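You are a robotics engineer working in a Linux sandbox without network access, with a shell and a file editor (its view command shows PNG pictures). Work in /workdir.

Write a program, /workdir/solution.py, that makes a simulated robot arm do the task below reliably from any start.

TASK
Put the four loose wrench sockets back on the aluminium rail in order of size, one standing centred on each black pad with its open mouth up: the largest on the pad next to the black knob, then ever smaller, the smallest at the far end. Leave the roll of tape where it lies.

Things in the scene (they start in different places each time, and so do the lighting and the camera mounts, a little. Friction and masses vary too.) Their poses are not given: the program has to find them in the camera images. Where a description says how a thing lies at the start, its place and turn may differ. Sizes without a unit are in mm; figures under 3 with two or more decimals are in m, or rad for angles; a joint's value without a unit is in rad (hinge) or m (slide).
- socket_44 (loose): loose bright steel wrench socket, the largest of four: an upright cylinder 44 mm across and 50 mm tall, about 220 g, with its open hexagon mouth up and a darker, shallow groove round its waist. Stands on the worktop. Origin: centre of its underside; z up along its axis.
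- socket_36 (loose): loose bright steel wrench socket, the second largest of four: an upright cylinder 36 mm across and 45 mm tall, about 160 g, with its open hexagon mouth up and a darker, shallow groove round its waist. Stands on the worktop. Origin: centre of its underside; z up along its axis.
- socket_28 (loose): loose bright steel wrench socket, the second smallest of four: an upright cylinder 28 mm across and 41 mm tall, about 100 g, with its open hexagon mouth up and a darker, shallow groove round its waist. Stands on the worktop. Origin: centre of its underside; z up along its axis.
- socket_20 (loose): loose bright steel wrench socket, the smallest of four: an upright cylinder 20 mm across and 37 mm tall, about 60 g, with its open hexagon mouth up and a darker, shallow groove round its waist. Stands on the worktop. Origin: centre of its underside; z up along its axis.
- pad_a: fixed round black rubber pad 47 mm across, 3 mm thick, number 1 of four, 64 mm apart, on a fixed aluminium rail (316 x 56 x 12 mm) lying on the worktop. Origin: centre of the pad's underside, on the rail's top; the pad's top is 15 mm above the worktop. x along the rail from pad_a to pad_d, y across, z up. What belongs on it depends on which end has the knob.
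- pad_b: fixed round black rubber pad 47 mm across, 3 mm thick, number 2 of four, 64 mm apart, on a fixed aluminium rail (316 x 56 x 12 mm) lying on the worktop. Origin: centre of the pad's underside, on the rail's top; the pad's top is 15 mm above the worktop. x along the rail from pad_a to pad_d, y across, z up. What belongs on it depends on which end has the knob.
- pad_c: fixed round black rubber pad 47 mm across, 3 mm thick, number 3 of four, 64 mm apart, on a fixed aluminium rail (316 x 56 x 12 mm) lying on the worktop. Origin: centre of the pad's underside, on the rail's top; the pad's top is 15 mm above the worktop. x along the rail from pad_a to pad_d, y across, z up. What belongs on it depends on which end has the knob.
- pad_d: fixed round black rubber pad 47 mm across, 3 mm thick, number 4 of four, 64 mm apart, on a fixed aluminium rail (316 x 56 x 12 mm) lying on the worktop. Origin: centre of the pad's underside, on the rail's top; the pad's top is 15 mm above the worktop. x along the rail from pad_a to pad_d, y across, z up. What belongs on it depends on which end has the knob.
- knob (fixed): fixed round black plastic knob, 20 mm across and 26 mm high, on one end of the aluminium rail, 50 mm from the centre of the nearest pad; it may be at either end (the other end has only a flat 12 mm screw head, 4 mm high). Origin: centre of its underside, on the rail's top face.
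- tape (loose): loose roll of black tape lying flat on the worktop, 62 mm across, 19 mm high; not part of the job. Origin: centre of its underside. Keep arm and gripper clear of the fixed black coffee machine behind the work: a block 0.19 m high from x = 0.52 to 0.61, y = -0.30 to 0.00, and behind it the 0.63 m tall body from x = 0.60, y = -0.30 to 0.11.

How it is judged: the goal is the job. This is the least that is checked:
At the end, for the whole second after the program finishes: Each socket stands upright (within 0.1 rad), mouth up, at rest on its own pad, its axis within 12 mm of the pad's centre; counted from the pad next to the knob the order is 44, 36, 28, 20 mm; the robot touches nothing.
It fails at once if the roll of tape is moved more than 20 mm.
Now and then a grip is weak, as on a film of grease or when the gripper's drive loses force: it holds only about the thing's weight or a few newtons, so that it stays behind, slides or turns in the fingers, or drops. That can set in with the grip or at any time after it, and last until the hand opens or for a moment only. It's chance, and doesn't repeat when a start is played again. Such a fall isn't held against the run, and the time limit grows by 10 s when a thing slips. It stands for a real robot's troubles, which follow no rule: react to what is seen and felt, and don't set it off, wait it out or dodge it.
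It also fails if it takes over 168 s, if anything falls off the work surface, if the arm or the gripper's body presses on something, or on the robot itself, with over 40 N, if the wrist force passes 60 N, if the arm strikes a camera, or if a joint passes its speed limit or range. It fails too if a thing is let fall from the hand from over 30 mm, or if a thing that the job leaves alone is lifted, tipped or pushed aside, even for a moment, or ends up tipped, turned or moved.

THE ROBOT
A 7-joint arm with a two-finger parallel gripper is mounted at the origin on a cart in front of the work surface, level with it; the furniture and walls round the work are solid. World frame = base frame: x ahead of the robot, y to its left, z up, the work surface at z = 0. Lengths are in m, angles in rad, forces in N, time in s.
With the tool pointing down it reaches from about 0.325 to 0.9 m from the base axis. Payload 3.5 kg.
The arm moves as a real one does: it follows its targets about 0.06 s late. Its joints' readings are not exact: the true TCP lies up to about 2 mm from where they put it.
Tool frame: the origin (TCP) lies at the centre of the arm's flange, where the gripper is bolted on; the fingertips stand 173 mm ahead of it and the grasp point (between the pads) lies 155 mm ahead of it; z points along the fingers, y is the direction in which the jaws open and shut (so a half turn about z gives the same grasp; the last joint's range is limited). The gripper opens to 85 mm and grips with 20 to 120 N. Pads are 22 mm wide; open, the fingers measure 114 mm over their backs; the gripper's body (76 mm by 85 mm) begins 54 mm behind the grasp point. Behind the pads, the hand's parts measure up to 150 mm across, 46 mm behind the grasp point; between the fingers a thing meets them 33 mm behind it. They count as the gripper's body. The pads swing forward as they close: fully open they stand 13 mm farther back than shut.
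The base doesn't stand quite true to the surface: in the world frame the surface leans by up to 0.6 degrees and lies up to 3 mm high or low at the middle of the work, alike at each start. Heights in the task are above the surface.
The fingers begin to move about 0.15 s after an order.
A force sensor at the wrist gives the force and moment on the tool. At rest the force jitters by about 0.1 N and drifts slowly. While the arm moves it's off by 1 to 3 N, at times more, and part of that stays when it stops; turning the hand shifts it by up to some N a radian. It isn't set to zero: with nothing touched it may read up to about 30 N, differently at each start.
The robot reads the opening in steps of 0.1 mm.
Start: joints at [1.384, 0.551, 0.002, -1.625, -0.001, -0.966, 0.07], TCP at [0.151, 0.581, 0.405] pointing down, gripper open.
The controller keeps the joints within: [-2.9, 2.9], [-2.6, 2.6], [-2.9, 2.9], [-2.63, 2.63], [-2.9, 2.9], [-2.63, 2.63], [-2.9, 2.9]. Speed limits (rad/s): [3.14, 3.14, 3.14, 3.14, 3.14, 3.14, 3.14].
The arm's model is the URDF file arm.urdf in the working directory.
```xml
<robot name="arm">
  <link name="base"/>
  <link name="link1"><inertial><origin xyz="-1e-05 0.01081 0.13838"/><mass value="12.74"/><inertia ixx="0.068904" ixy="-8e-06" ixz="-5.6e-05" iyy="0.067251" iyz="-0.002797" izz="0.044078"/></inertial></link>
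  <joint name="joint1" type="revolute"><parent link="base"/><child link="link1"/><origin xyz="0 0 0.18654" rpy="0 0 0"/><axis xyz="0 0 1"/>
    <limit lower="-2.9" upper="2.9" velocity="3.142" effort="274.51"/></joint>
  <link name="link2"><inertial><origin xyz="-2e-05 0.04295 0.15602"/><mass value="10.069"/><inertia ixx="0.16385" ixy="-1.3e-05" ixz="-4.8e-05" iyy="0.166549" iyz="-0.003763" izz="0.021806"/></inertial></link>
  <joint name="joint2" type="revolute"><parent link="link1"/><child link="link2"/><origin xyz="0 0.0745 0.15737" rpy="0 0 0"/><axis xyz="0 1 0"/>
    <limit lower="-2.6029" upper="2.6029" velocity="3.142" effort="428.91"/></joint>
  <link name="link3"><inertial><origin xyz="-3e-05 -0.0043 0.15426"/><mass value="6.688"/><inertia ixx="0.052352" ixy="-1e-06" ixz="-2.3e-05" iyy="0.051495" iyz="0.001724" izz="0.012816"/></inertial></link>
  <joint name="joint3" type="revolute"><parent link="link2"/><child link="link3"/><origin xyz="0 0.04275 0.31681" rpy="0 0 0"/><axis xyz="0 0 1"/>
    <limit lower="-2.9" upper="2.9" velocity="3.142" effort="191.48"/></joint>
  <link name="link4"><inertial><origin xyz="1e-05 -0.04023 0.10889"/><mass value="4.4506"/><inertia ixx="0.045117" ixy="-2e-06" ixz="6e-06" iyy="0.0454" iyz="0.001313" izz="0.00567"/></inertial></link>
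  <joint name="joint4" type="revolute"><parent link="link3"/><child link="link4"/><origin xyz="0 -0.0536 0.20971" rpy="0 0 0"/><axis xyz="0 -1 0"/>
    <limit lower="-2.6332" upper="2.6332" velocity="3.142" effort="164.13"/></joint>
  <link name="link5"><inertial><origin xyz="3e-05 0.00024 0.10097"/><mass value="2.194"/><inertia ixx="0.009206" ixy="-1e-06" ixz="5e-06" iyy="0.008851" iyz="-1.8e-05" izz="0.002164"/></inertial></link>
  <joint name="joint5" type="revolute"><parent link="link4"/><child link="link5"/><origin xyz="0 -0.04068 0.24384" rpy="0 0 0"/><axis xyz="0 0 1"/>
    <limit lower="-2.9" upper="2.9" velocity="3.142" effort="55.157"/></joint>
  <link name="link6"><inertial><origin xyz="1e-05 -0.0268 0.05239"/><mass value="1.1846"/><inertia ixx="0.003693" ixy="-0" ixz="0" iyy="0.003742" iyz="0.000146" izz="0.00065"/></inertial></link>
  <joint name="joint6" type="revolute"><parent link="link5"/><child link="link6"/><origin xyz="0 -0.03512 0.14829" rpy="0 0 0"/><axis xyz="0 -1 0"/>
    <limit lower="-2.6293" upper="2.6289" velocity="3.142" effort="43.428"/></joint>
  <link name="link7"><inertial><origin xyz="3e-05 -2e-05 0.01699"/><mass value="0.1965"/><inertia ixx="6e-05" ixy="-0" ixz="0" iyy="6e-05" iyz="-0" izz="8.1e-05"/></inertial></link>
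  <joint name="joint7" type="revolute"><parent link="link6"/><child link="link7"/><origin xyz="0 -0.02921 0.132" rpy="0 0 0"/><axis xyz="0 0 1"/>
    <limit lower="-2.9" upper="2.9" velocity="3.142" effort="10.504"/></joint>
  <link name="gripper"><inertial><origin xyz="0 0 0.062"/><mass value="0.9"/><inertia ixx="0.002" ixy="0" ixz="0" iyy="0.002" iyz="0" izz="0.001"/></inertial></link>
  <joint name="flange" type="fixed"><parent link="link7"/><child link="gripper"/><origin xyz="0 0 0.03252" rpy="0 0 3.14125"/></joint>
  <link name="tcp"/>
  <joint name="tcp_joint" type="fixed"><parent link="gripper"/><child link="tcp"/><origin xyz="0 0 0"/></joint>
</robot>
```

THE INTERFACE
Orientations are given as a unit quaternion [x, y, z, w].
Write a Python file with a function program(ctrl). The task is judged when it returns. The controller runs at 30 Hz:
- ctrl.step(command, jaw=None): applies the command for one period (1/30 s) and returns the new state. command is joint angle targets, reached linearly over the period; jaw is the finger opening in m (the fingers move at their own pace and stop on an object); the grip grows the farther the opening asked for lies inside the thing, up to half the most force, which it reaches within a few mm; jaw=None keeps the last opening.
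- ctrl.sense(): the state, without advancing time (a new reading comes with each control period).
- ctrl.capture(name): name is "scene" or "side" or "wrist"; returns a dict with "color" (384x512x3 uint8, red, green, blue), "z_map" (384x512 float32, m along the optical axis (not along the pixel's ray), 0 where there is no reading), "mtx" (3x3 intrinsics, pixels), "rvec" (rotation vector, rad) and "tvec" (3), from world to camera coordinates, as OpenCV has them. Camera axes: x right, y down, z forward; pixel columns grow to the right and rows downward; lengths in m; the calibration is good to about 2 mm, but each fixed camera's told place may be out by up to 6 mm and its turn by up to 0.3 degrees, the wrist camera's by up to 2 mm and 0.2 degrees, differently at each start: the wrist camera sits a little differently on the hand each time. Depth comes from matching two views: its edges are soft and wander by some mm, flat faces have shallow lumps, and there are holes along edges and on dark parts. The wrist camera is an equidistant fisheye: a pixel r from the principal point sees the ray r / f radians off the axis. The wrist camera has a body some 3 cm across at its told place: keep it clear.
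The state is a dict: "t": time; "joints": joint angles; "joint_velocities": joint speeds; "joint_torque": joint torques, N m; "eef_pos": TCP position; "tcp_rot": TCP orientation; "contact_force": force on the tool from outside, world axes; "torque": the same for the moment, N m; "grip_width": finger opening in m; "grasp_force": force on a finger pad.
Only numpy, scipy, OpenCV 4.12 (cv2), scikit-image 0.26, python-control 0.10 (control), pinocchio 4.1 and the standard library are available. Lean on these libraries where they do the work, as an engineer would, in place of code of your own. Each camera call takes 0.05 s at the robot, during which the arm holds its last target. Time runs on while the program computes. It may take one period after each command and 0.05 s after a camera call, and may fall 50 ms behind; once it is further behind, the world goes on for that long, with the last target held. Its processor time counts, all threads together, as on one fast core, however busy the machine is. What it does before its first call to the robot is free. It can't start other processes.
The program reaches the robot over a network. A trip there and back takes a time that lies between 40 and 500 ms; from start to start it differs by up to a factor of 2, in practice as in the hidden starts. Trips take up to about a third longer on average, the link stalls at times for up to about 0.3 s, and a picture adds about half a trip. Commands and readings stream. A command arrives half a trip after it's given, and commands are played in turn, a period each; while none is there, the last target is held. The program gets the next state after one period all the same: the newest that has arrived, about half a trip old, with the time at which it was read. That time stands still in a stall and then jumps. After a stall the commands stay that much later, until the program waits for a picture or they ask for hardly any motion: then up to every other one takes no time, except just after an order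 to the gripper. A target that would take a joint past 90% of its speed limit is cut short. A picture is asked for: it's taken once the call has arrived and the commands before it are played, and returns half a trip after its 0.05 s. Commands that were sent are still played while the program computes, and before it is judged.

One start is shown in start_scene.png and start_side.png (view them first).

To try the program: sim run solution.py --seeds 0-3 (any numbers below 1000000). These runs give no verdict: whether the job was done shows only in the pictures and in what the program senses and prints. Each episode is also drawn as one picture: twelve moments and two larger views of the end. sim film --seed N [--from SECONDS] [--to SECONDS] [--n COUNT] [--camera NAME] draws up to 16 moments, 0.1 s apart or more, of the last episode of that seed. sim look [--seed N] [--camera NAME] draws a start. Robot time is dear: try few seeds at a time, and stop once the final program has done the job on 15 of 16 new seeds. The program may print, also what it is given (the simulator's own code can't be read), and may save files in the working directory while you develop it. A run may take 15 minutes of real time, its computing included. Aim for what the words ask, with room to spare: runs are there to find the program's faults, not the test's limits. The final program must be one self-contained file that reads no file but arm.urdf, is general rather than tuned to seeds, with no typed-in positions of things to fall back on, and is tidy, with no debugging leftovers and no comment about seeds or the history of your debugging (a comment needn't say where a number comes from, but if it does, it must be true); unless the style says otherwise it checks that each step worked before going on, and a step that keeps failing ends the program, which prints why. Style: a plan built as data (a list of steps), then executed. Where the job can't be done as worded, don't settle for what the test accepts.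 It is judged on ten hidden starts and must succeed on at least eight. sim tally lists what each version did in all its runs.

View /workdir/start_scene.png

View /workdir/start_side.png

```bash
cd /workdir; ls -la; sim --help; sim run --help; sim look --help; nproc; python3 -V
```

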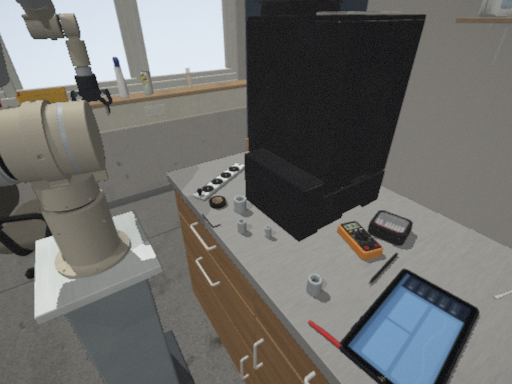

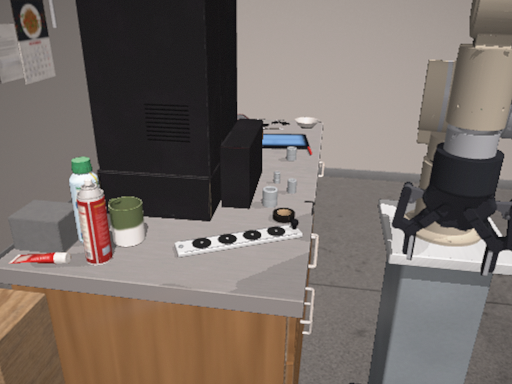

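```text
total 560
drwxr-xr-x  3 agent agent   4096 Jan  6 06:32 .
drwxr-xr-x 23 root  root    4096 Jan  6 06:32 ..
-rw-r--r--  1 agent agent   3485 Jan  1  1970 arm.urdf
drwxr-xr-x  2 agent agent   4096 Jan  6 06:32 pics
-rw-r--r--  1 agent agent 307522 Jan  1  1970 start_scene.png
-rw-r--r--  1 agent agent 244077 Jan  1  1970 start_side.png
usage: sim [-h] {run,look,film,tally} ...

positional arguments:
  {run,look,film,tally}

options:
  -h, --help            show this help message and exit
usage: sim run [-h] [--seeds SEEDS] [--film] program

positional arguments:
  program

options:
  -h, --help     show this help message and exit
  --seeds SEEDS
  --film
usage: sim look [-h] [--seed SEED] [--camera CAMERA]

options:
  -h, --help       show this help message and exit
  --seed SEED
  --camera CAMERA
4
Python 3.13.15
```

```bash
cd /workdir; for s in 1 2 3 4 5 6; do sim look --seed $s; done; sim look --seed 1 --camera wrist; ls pics; sim tally
```

```text
picture: /workdir/pics/look_1.png
picture: /workdir/pics/look_2.png
picture: /workdir/pics/look_3.png
picture: /workdir/pics/look_4.png
picture: /workdir/pics/look_5.png
picture: /workdir/pics/look_6.png
picture: /workdir/pics/look_7.png
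look_1.png
look_2.png
look_3.png
look_4.png
look_5.png
look_6.png
look_7.png
no runs yet
```

```bash
cd /workdir; python3 -c "
import cv2,numpy as np
ims=[cv2.imread(f'pics/look_{i}.png') for i in range(1,8)]
print([i.shape for i in ims])
"
```

View /workdir/pics/look_1.png

View /workdir/pics/look_7.png

```text
[(384, 512, 3), (384, 512, 3), (384, 512, 3), (384, 512, 3), (384, 512, 3), (384, 512, 3), (384, 512, 3)]
```

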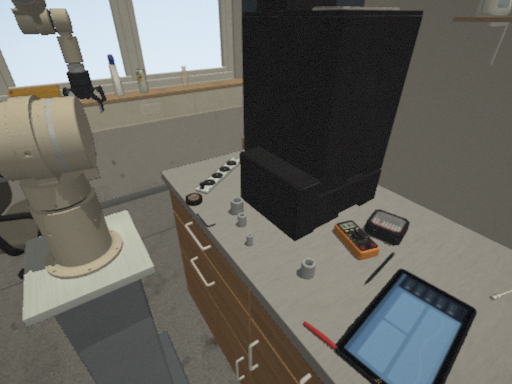

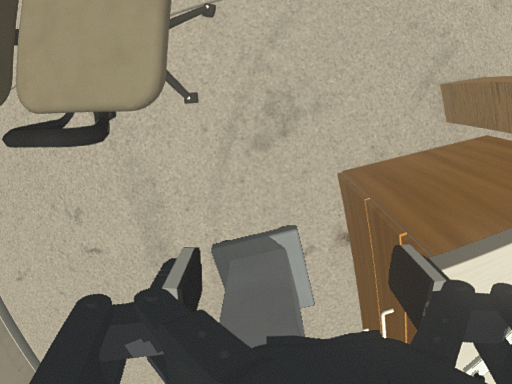

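```bash
cd /workdir; python3 -c "
import cv2,numpy as np
ims=[cv2.resize(cv2.imread(f'pics/look_{i}.png')[120:340,140:400],None,fx=2,fy=2,interpolation=cv2.INTER_CUBIC) for i in range(1,7)]
cv2.imwrite('m.png',np.vstack([np.hstack(ims[:3]),np.hstack(ims[3:])]))
"
```

View /workdir/m.png

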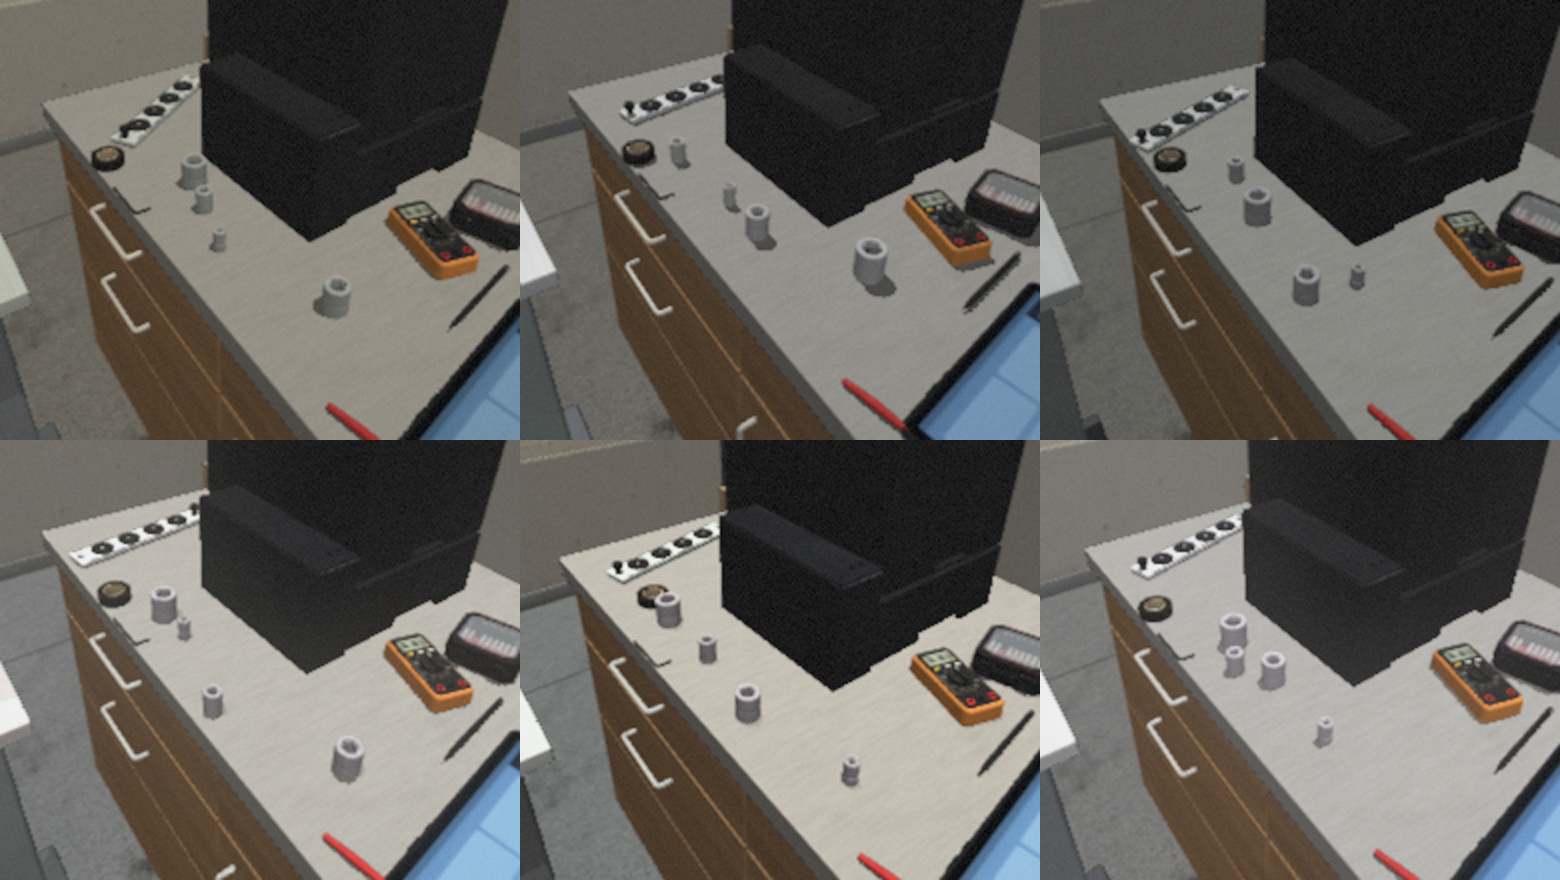

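```bash
cd /workdir; mkdir -p dev data; cat > dev/probe0.py <<'E'
import numpy as np, pickle, time
def program(ctrl):
    s=ctrl.sense(); print(s)
    d={'s':s}
    for n in ('scene','side','wrist'):
        d[n]=ctrl.capture(n); print(n,ctrl.sense()['t'],{k:v for k,v in d[n].items() if k not in('color','z_map')})
    for i in range(10):
        s=ctrl.step(s['joints']); print(s['t'])
    pickle.dump(d,open(f'data/p0_{int(time.time()*1000)%10**8}.pkl','wb'))
E
sim run dev/probe0.py --seeds 1; ls data
```

```text
seed 1: ran (2.04 s)
  peaks (forces smoothed over 0.04 s; joint_speed as a share of its limit): {'wrist_N': 2.08, 'joint_speed': 0.04}
  printed:
    {'t': 0.0, 'joints': array([ 1.38373384e+00,  5.60216306e-01,  3.17830269e-03, -1.62996188e+00,
            1.66077296e-05, -9.65467778e-01,  7.03000959e-02]), 'joint_velocities': array([-2.47673957e-03, -2.59560038e-03, -1.11708198e-03,  1.50781060e-03,
            5.16433913e-05,  1.47985948e-03, -2.64821672e-04]), 'joint_torque': array([-1.16368574e-02, -6.64190755e+01, -5.62436115e+00,  1.69868894e+01,
           -1.16761801e+00, -8.34286424e-02,  1.91778938e-02]), 'eef_pos': array([0.15020506, 0.57934871, 0.39753105]), 'tcp_rot': array([ 0.79105148,  0.61170865, -0.00581016,  0.00404026]), 'contact_force': array([  2.28020259, -14.29775336,  -6.51648959]), 'torque': array([-0.16370582,  0.03338211, -0.15275058]), 'grasp_force': 0.0, 'grip_width': 0.085422}
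    scene 0.1 {'mtx': array([[280.99384174,   0.        , 251.98991233],
           [  0.        , 280.99384174, 193.84592401],
           [  0.        ,   0.        ,   1.        ]]), 'rvec': array([ 2.05668515, -0.61571267,  0.34050468]), 'tvec': array([-0.48335184,  0.16695776,  0.81146262])}
    side 0.225 {'mtx': array([[447.70399985,   0.        , 256.94202238],
           [  0.        , 447.70399985, 190.10409519],
           [  0.        ,   0.        ,   1.        ]]), 'rvec': array([ 0.19666812, -2.55202933,  1.64979262]), 'tvec': array([0.49030616, 0.09311704, 1.21535178])}
    wrist 0.35 {'mtx': array([[332.15706004,   0.        , 258.94948781],
           [  0.        , 332.15706004, 195.78743939],
           [  0.        ,   0.        ,   1.        ]]), 'rvec': array([-2.84030827,  0.36350033,  0.05206686]), 'tvec': array([0.01895679, 0.53623533, 0.53420883])}
    0.3833
    0.4167
    0.45
    0.4833
    0.5167
    0.55
    0.5833
    0.6167
    0.65
    0.6833
seed 1 drawn, picture: /workdir/pics/film_1_1.png
1 run
p0_17227876.pkl
```

```bash
cd /workdir; cat > dev/a0.py <<'E'
import pickle,glob,numpy as np,cv2
from scipy.spatial.transform import Rotation as R
np.set_printoptions(precision=4,suppress=True)
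d=pickle.load(open(glob.glob('data/p0*')[0],'rb'))
outs=[]
for n in ('scene','side','wrist'):
    c=d[n];Rm=cv2.Rodrigues(c['rvec'])[0];p=-Rm.T@c['tvec'];print(n,p,Rm.T)
    if n=='wrist':
        T=R.from_quat(d['s']['tcp_rot']).as_matrix();print(T.T@(p-d['s']['eef_pos']),T.T@Rm.T);continue
    v,u=np.mgrid[:384,:512];K=c['mtx'];z=c['z_map']
    P=np.stack([(u-K[0,2])/K[0,0]*z,(v-K[1,2])/K[1,1]*z,z],-1)@Rm+p
    ok=z>0
    res=.0015
    im=np.zeros((600,1000,3),np.uint8);hm=im.copy()
    Q=P[ok];C=c['color'][ok][:,::-1];o=np.argsort(Q[:,2]);Q=Q[o];C=C[o]
    for q,cc in zip(Q,C):
        if -.05<q[2]<.7:
            xy=(int((.7-q[1])/res),int((1.05-q[0])/res))
            cv2.circle(im,xy,1,cc.tolist(),-1)
    for x in np.arange(.2,1.01,.1): cv2.line(im,(0,int((1.05-x)/res)),(1000,int((1.05-x)/res)),(0,255,0),1);cv2.putText(im,f'{x:.1f}',(0,int((1.05-x)/res)),0,.4,(0,255,255))
    for y in np.arange(-.7,.7,.1): cv2.line(im,(int((.7-y)/res),0),(int((.7-y)/res),600),(0,255,0),1);cv2.putText(im,f'{y:.1f}',(int((.7-y)/res),595),0,.4,(0,255,255))
    h=cv2.applyColorMap(np.clip((P[...,2]+.02)/.1*255,0,255).astype(np.uint8),cv2.COLORMAP_JET);h[~ok]=0
    outs.append(np.hstack([im,cv2.resize(h,(800,600),interpolation=0)]))
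cv2.imwrite('m.png',np.vstack(outs))
E
python3 dev/a0.py
```

View /workdir/m.png

```text
scene [ 0.0748 -0.7677  0.5701] [[ 0.8358 -0.2909  0.4656]
 [-0.549  -0.4413  0.7098]
 [-0.0011 -0.8489 -0.5286]]
side [0.3063 1.1342 0.5882] [[-0.987  -0.0559  0.1505]
 [-0.1601  0.406  -0.8997]
 [-0.0108 -0.9122 -0.4097]]
wrist [0.1489 0.6463 0.3652] [[ 0.9677 -0.2419 -0.0702]
 [-0.2519 -0.9301 -0.2673]
 [-0.0006  0.2764 -0.9611]]
[ 0.0649 -0.0181  0.0314] [[-0.0003 -0.9649 -0.2627]
 [ 1.     -0.0004  0.    ]
 [-0.0001 -0.2627  0.9649]]
```

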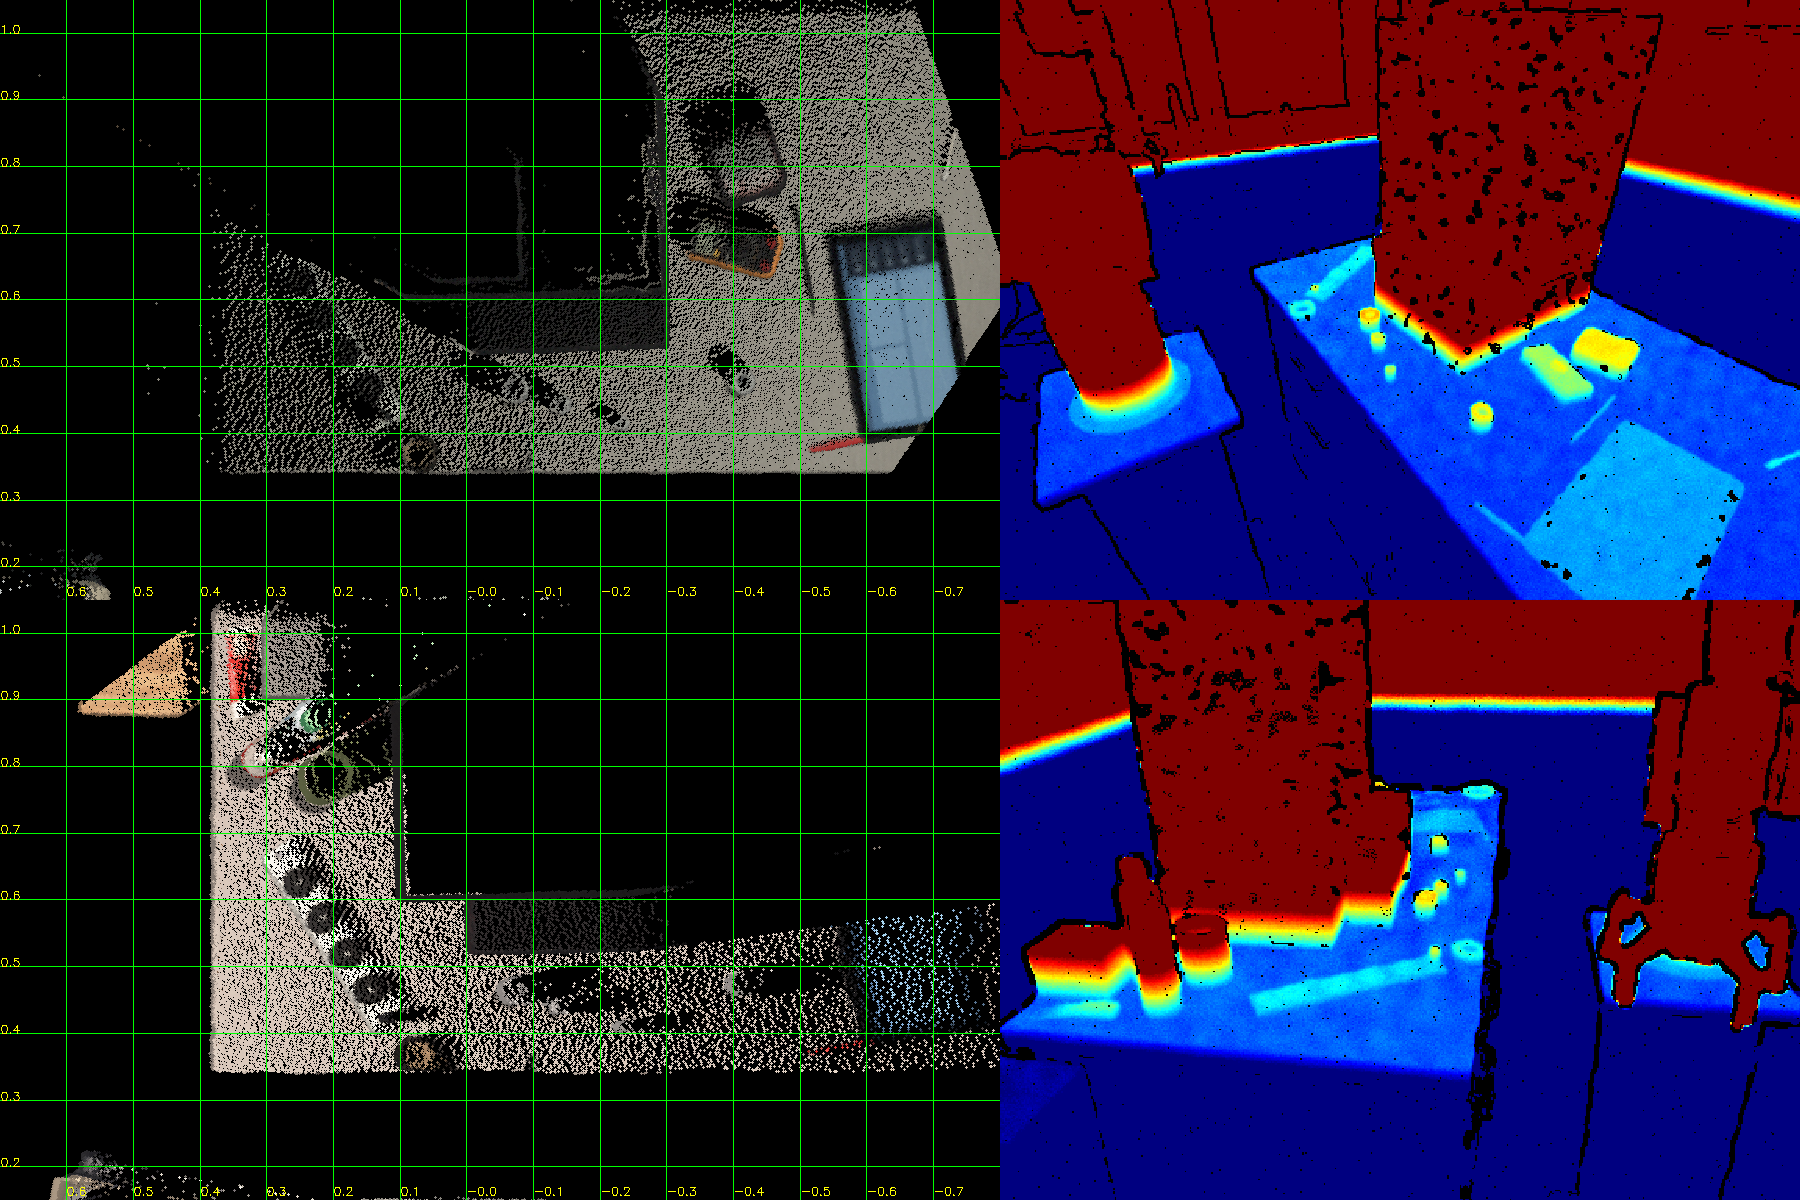

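```bash
cd /workdir; mkdir -p looks; time (for s in $(seq 1 36); do f=$(sim look --seed $s --camera scene| awk '{print $2}'); mv $f looks/scene_$s.png; f=$(sim look --seed $s --camera side| awk '{print $2}'); mv $f looks/side_$s.png; done)
cat > dev/a1.py <<'E'
import pickle,glob,numpy as np,cv2
d=pickle.load(open(glob.glob('data/p0*')[0],'rb'))
sift=cv2.SIFT_create(contrastThreshold=.02)
for n,z0,box in (('scene',0.0,(.33,.56,-.52,.2)),('side',.015,(.33,.76,0,.38))):
    c=d[n];g=cv2.cvtColor(c['color'],cv2.COLOR_RGB2GRAY);k0,d0=sift.detectAndCompute(g,None)
    Rm=cv2.Rodrigues(c['rvec'])[0];p=-Rm.T@c['tvec'];K=c['mtx']
    tiles=[]
    for s in range(1,37):
        im=cv2.imread(f'looks/{n}_{s}.png');k,dd=sift.detectAndCompute(cv2.cvtColor(im,cv2.COLOR_BGR2GRAY),None)
        X=[];U=[]
        for a,b in cv2.BFMatcher().knnMatch(d0,dd,2):
            u,v=k0[a.queryIdx].pt;z=c['z_map'][int(v+.5),int(u+.5)]
            if a.distance<.8*b.distance and z>0:
                X.append(np.array([(u-K[0,2])/K[0,0]*z,(v-K[1,2])/K[1,1]*z,z])@Rm+p);U.append(k[a.trainIdx].pt)
        ok,r,t,inl=cv2.solvePnPRansac(np.array(X),np.array(U),K,None,c['rvec'].copy(),c['tvec'].copy(),True,reprojectionError=2)
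        res=.0016
        xs=np.arange(box[1],box[0],-res);ys=np.arange(box[3],box[2],-res)
        G=np.stack(np.broadcast_arrays(xs[:,None],ys[None],z0),-1)
        uv=cv2.projectPoints(G.reshape(-1,3),r,t,K,None)[0].reshape(len(xs),len(ys),2).astype(np.float32)
        o=cv2.remap(im,uv[...,0],uv[...,1],1)
        for x in ((.4,.45,.5) if n=='scene' else (.4,.6)): o[int((box[1]-x)/res),::3]=(0,255,0)
        for y in (0,-.3,.11,.2,.3):
            if box[2]<y<box[3]:o[::3,int((box[3]-y)/res)]=(0,255,0)
        cv2.putText(o,str(s),(3,15),0,.5,(0,0,255),2);tiles.append(o)
    w=4 if n=='scene' else 9
    cv2.imwrite(f'm_{n}.png',np.vstack([np.hstack(tiles[i:i+w]) for i in range(0,36,w)]))
E
python3 dev/a1.py
```

View /workdir/m_scene.png

View /workdir/m_side.png

```text

real	2m23.656s
user	0m3.081s
sys	0m0.761s
```

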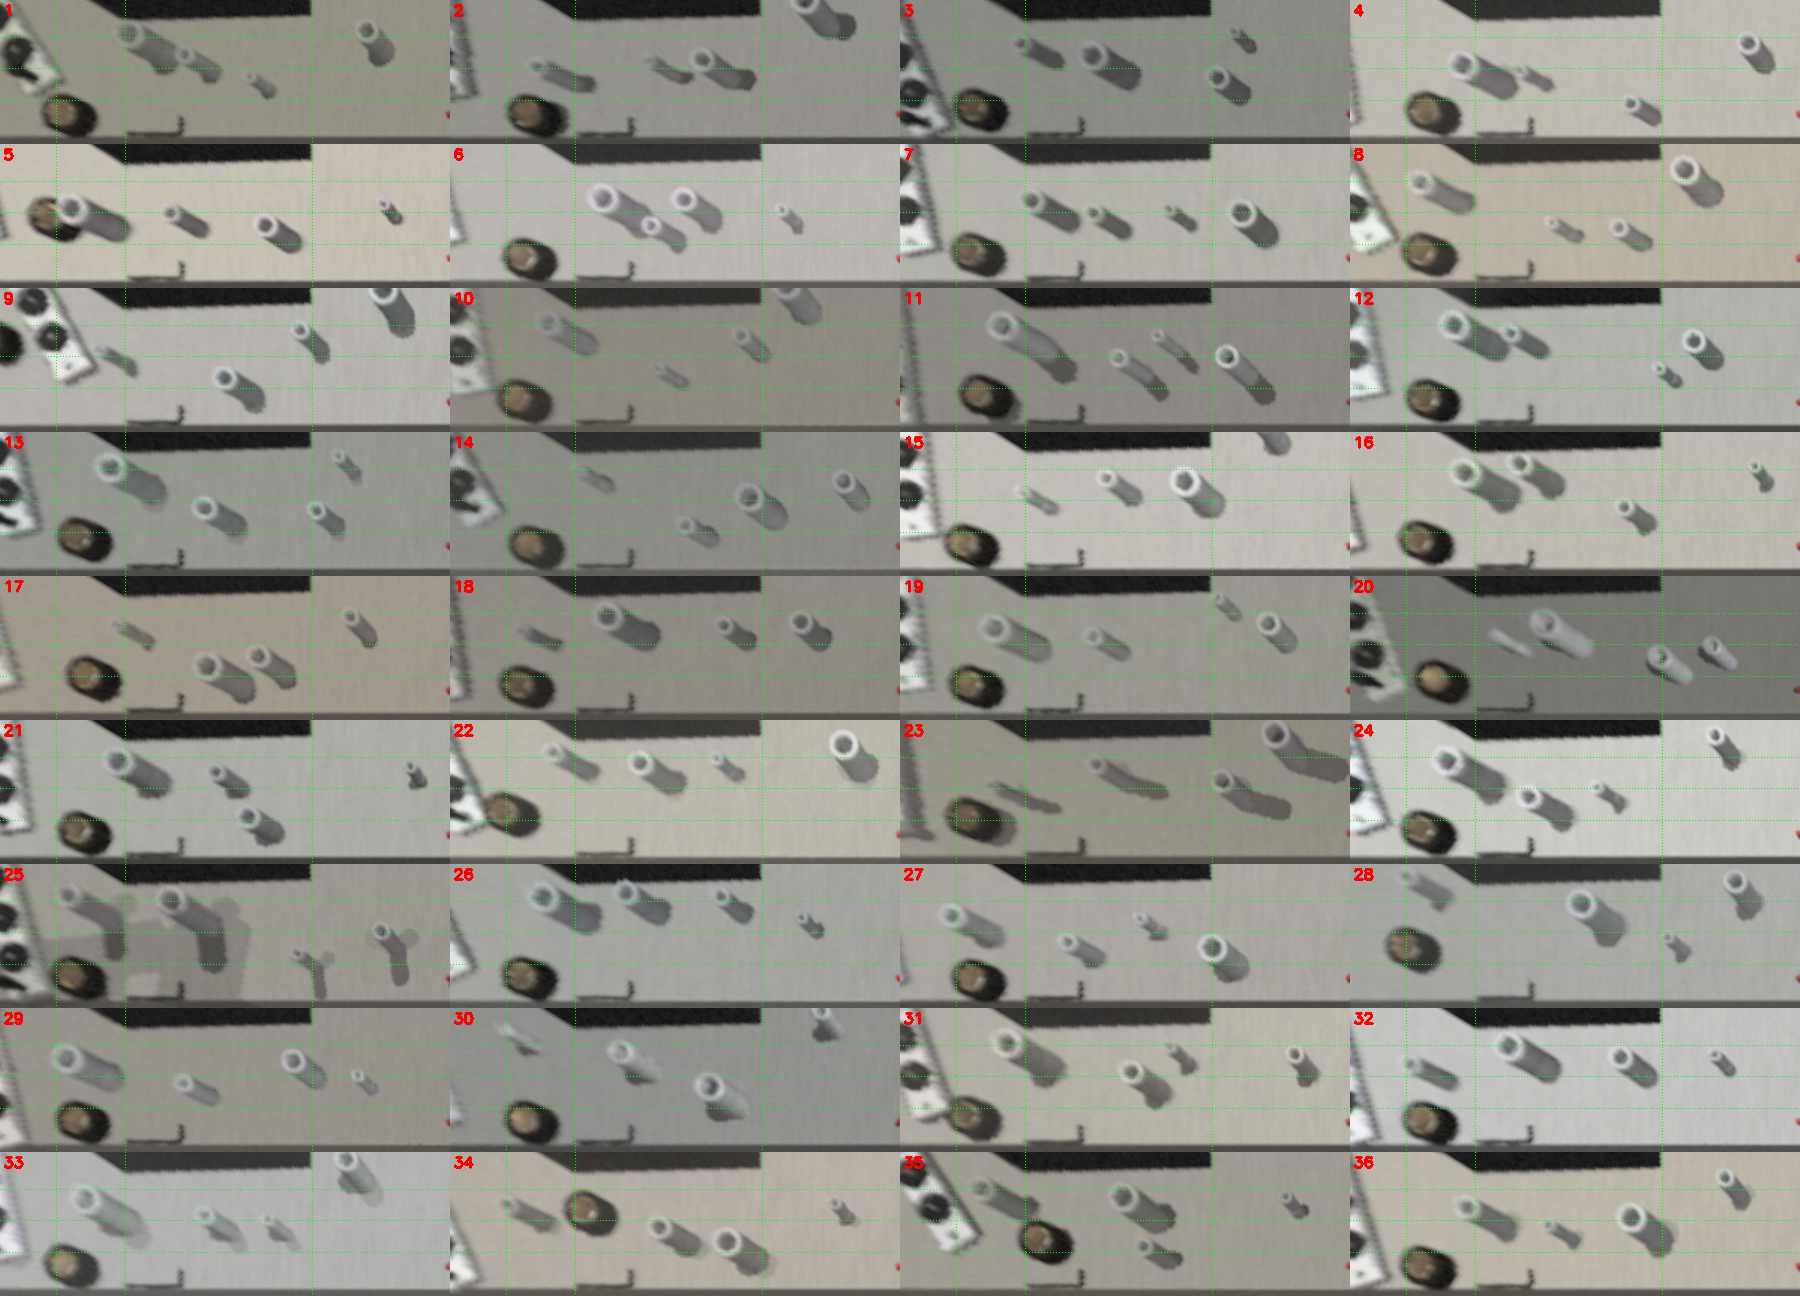

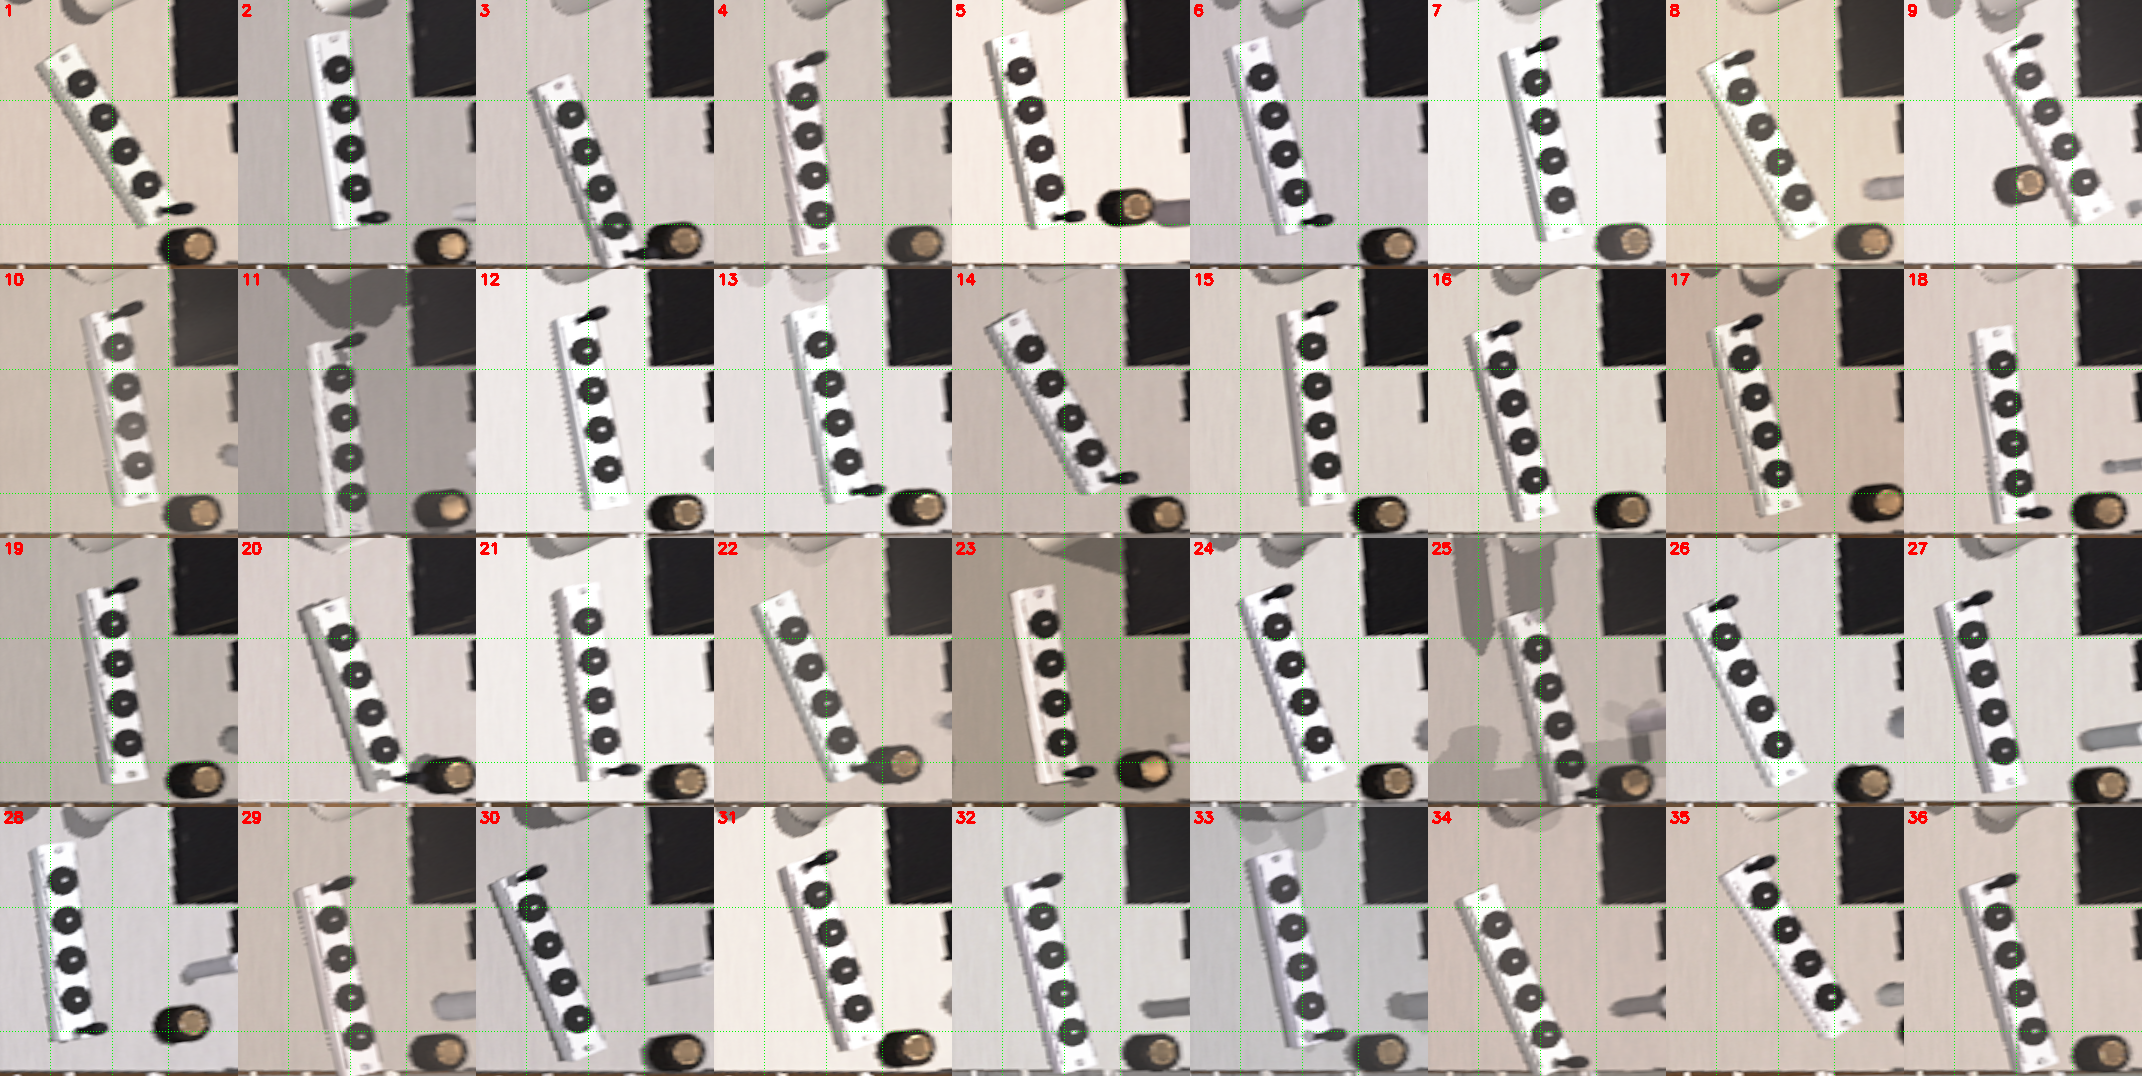

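```bash
cd /workdir; cat > dev/kin.py <<'E'
import numpy as np, pinocchio as pin
from scipy.spatial.transform import Rotation
GRASP=0.155
M=pin.buildModelFromUrdf('arm.urdf');D=M.createData();F=M.getFrameId('tcp')
def rot(yaw,lean): return Rotation.from_euler('ZYX',[yaw,lean,np.pi]).as_matrix()
def fk(q):
    pin.framesForwardKinematics(M,D,q);T=D.oMf[F];return T.translation+GRASP*T.rotation[:,2],T.rotation.copy()
W=np.array([0,0,1.0,0,.3,0,0])
def ik(p,R,q,n=60):
    q=q.copy();tp=p-GRASP*R[:,2]
    for i in range(n):
        J=pin.computeFrameJacobian(M,D,q,F,pin.LOCAL_WORLD_ALIGNED);T=pin.updateFramePlacement(M,D,F)
        e=np.r_[tp-T.translation,pin.log3(R@T.rotation.T)]
        over=np.maximum(abs(q)-(M.upperPositionLimit-.5),0)
        w=30*(over>0)
        H=np.diag(W+w+.3);g=W*q+30*over*np.sign(q)
        K=np.block([[H,J.T],[J,-1e-7*np.eye(6)]])
        dq=np.linalg.solve(K,np.r_[-g,e])[:7]
        q+=dq*min(1,.2/abs(dq).max())
        if abs(dq).max()<1e-4:break
    return q,np.linalg.norm(e),i
if __name__=='__main__':
    np.set_printoptions(precision=2,suppress=True,linewidth=150)
    q=np.array([1.384,0.551,0.002,-1.625,-0.001,-0.966,0.07]);p,R=fk(q);s=np.r_[p,np.arctan2(R[1,0],R[0,0]),0];print(s, rot(np.pi,.26)[:,2])
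    for w in [(.5,.22,.22,2.6,0),(.42,0,.22,np.pi,0),(.42,-.35,.22,np.pi,0),(.42,-.35,.03,np.pi,0),(.48,-.28,.03,np.pi,.26),(.39,-.28,.03,np.pi+.5,.26),(.55,-.42,.03,np.pi,0),(.55,-.42,.03,np.pi+.5,.26),(.48,-.05,.03,np.pi,.26),(.39,-.05,.03,np.pi,.26),(.385,.16,.05,np.pi,.26),(.385,.16,.05,2.4,.26),(.52,.2,.05,np.pi,.26),(.65,.18,.05,2.4,.26),(.65,.18,.05,np.pi,.26),(.65,.25,.05,np.pi+.4,0)]:
        w=np.array(w);mx=0;it=0;me=0
        for a in np.linspace(0,1,31)[1:]:
            x=s+a*(w-s);q2,e,i=ik(x[:3],rot(*x[3:]),q);mx=max(mx,abs(q2-q).max());q=q2;it=max(it,i);me=max(me,e)
        s=w;fk(q);print(w,q,'%.3f %d %.4f'%(mx*30,it,me),'elbow',D.oMi[4].translation,'wr',D.oMi[6].translation)
E
python3 dev/kin.py
```

```text
[0.15 0.58 0.25 1.32 0.  ] [ 0.26  0.   -0.97]
[0.5  0.22 0.22 2.6  0.  ] [ 0.49  0.51  0.   -1.81 -0.   -0.83 -2.11] 2.264 5 0.0000 elbow [0.2  0.18 0.8 ] wr [0.49 0.25 0.54]
[0.42 0.   0.22 3.14 0.  ] [-0.67  0.18  0.98 -2.38 -0.25 -0.67 -2.65] 2.040 5 0.0000 elbow [ 0.16 -0.02  0.85] wr [0.41 0.03 0.54]
[ 0.42 -0.35  0.22  3.14  0.  ] [-1.76  1.1   2.1  -2.23 -0.88 -1.64 -2.51] 3.097 12 0.0000 elbow [ 0.05 -0.51  0.54] wr [ 0.4  -0.33  0.54]
[ 0.42 -0.35  0.03  3.14  0.  ] [-1.45  0.89  1.14 -2.29 -1.22 -0.85 -2.59] 1.158 4 0.0000 elbow [ 0.15 -0.43  0.64] wr [ 0.4  -0.33  0.35]
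[ 0.48 -0.28  0.03  3.14  0.26] [-0.48  0.84 -0.21 -2.18 -1.32  0.31 -2.41] 8.031 16 0.0000 elbow [ 0.37 -0.12  0.71] wr [ 0.38 -0.26  0.33]
[ 0.39 -0.28  0.03  3.64  0.26] [-0.32  1.09 -0.76 -2.18 -1.47  0.9  -2.87] 2.177 15 0.0000 elbow [ 0.45 -0.07  0.62] wr [ 0.3  -0.3   0.34]
[ 0.55 -0.42  0.03  3.14  0.  ] [-0.38  1.19 -0.75 -1.46 -2.18  0.88 -1.45] 24.403 21 0.0000 elbow [ 0.47 -0.1   0.57] wr [ 0.52 -0.42  0.35]
[ 0.55 -0.42  0.03  3.64  0.26] [-0.54  1.1  -0.56 -1.6  -1.99  0.83 -2.25] 0.863 3 0.0000 elbow [ 0.43 -0.17  0.61] wr [ 0.45 -0.45  0.33]
[ 0.48 -0.05  0.03  3.14  0.26] [ 0.19  0.87 -0.34 -2.33 -0.74  0.39 -2.41] 2.897 8 0.0000 elbow [0.37 0.14 0.7 ] wr [ 0.38 -0.03  0.33]
[ 0.39 -0.05  0.03  3.14  0.26] [ 0.35  1.06 -0.61 -2.51 -0.74  0.79 -2.4 ] 0.483 2 0.0000 elbow [0.39 0.22 0.63] wr [ 0.29 -0.03  0.33]
[0.39 0.16 0.05 3.14 0.26] [ 0.79  0.78 -0.25 -2.4  -0.08  0.24 -2.43] 0.723 3 0.0000 elbow [0.21 0.3  0.73] wr [0.28 0.18 0.35]
[0.39 0.16 0.05 2.4  0.26] [ 0.97  0.86 -0.41 -2.17  0.41 -0.13 -2.1 ] 1.578 5 0.0000 elbow [0.16 0.36 0.7 ] wr [0.32 0.24 0.35]
[0.52 0.2  0.05 3.14 0.26] [ 0.63  0.8  -0.17 -2.08 -0.22 -0.05 -2.4 ] 0.970 8 0.0000 elbow [0.26 0.27 0.72] wr [0.42 0.22 0.35]
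[0.65 0.18 0.05 2.4  0.26] [ 0.53  0.93 -0.15 -1.65 -0.27 -0.48 -1.72] 0.948 10 0.0000 elbow [0.33 0.27 0.67] wr [0.57 0.26 0.35]
[0.65 0.18 0.05 3.14 0.26] [ 0.36  0.84  0.01 -1.82 -0.39 -0.25 -2.4 ] 1.000 8 0.0000 elbow [0.34 0.2  0.7 ] wr [0.55 0.2  0.35]
[0.65 0.25 0.05 3.54 0.  ] [-0.08  0.89  0.8  -1.75 -0.82 -0.87 -2.45] 0.847 2 0.0000 elbow [0.44 0.04 0.64] wr [0.62 0.26 0.37]
```

```bash
cd /workdir; cat > dev/probe1.py <<'E'
import numpy as np, pickle, time, pinocchio as pin
from scipy.spatial.transform import Rotation
from scipy.interpolate import CubicSpline
GRASP=0.155
M=pin.buildModelFromUrdf('arm.urdf');D=M.createData();F=M.getFrameId('tcp')
def rot(yaw,lean): return Rotation.from_euler('ZYX',[yaw,-lean,np.pi]).as_matrix()
def fk(q):
    pin.framesForwardKinematics(M,D,q);T=D.oMf[F];return T.translation+GRASP*T.rotation[:,2],T.rotation.copy()
FREE=[0,1,2,3,5,6]
def ik(x,q):
    q=q.copy();R=rot(*x[3:]);tp=x[:3]-GRASP*R[:,2]
    for i in range(30):
        J=pin.computeFrameJacobian(M,D,q,F,pin.LOCAL_WORLD_ALIGNED)[:,FREE];T=pin.updateFramePlacement(M,D,F)
        e=np.r_[tp-T.translation,pin.log3(R@T.rotation.T)]
        if abs(e).max()<1e-6:return q
        q[FREE]+=np.linalg.solve(J,e)
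    raise RuntimeError
def program(ctrl):
    np.set_printoptions(precision=3,suppress=True)
    s=ctrl.sense();q=s['joints'].copy();p,R=fk(q);x=np.r_[p,np.arctan2(R[1,0],R[0,0]),0]
    caps=[];log=[]
    def cap(n):
        t0=ctrl.sense()['t'];c=ctrl.capture(n);c['name']=n;c['s']=ctrl.sense();c['q']=q.copy();caps.append(c);print(n,t0,c['s']['t'])
    cap('side');cap('scene')
    for w,T in [((.52,.23,.24,0.2,.2),2.5),((.42,.03,.22,0,.17),1.6),((.42,-.17,.22,0,.17),1.4),((.45,-.38,.22,0,.17),1.4)]:
        w=np.array(w);n=int(T*30)
        for a in np.arange(1,n+1)/n:
            q=ik(x+(w-x)*(10*a**3-15*a**4+6*a**5),q);log.append((q,ctrl.step(q)))
        x=w;print(q)
        for i in range(8):log.append((q,ctrl.step(q)))
        cap('wrist');cap('side');cap('scene')
    pickle.dump((caps,log),open(f'data/p1_{int(time.time()*1000)%10**8}.pkl','wb'))
E
sim run dev/probe1.py --seeds 2; sim run dev/probe1.py --seeds 20 | tail -8;sim run dev/probe1.py --seeds 25 | tail -8; ls -t data
```

```text
seed 2: ran (11.11 s)
  peaks (forces smoothed over 0.04 s; joint_speed as a share of its limit): {'wrist_N': 2.73, 'joint_speed': 0.35}
  printed:
    side 0.0 0.1
    scene 0.1 0.2333
    [ 0.622  0.469 -0.134 -1.867  0.    -0.618  0.308]
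    wrist 3.0 3.1417
    side 3.1417 3.275
    scene 3.275 3.4
    [ 0.284  0.289 -0.108 -2.233  0.    -0.455  0.183]
    wrist 5.2667 5.4
    side 5.4 5.5333
    scene 5.5333 5.6583
    [-0.49   0.268  0.194 -2.216  0.    -0.501 -0.306]
    wrist 7.325 7.4583
    side 7.4583 7.5833
    scene 7.5833 7.7167
    [-0.854  0.466  0.231 -1.856  0.    -0.695 -0.654]
    wrist 9.3833 9.525
    side 9.525 9.65
    scene 9.65 9.7833
seed 2 drawn, picture: /workdir/pics/film_2_2.png
1 run
    side 7.4167 7.5417
    scene 7.5417 7.6583
    [-0.854  0.466  0.231 -1.856  0.    -0.695 -0.654]
    wrist 9.325 9.4583
    side 9.4583 9.5833
    scene 9.5833 9.7083
seed 20 drawn, picture: /workdir/pics/film_3_20.png
1 run
    side 7.75 7.9083
    scene 7.9083 8.0667
    [-0.854  0.466  0.231 -1.856  0.    -0.695 -0.654]
    wrist 9.7333 9.9
    side 9.9 10.0583
    scene 10.0583 10.2083
seed 25 drawn, picture: /workdir/pics/film_4_25.png
1 run
p1_17777218.pkl
p1_17745822.pkl
p1_17719552.pkl
p0_17227876.pkl
```

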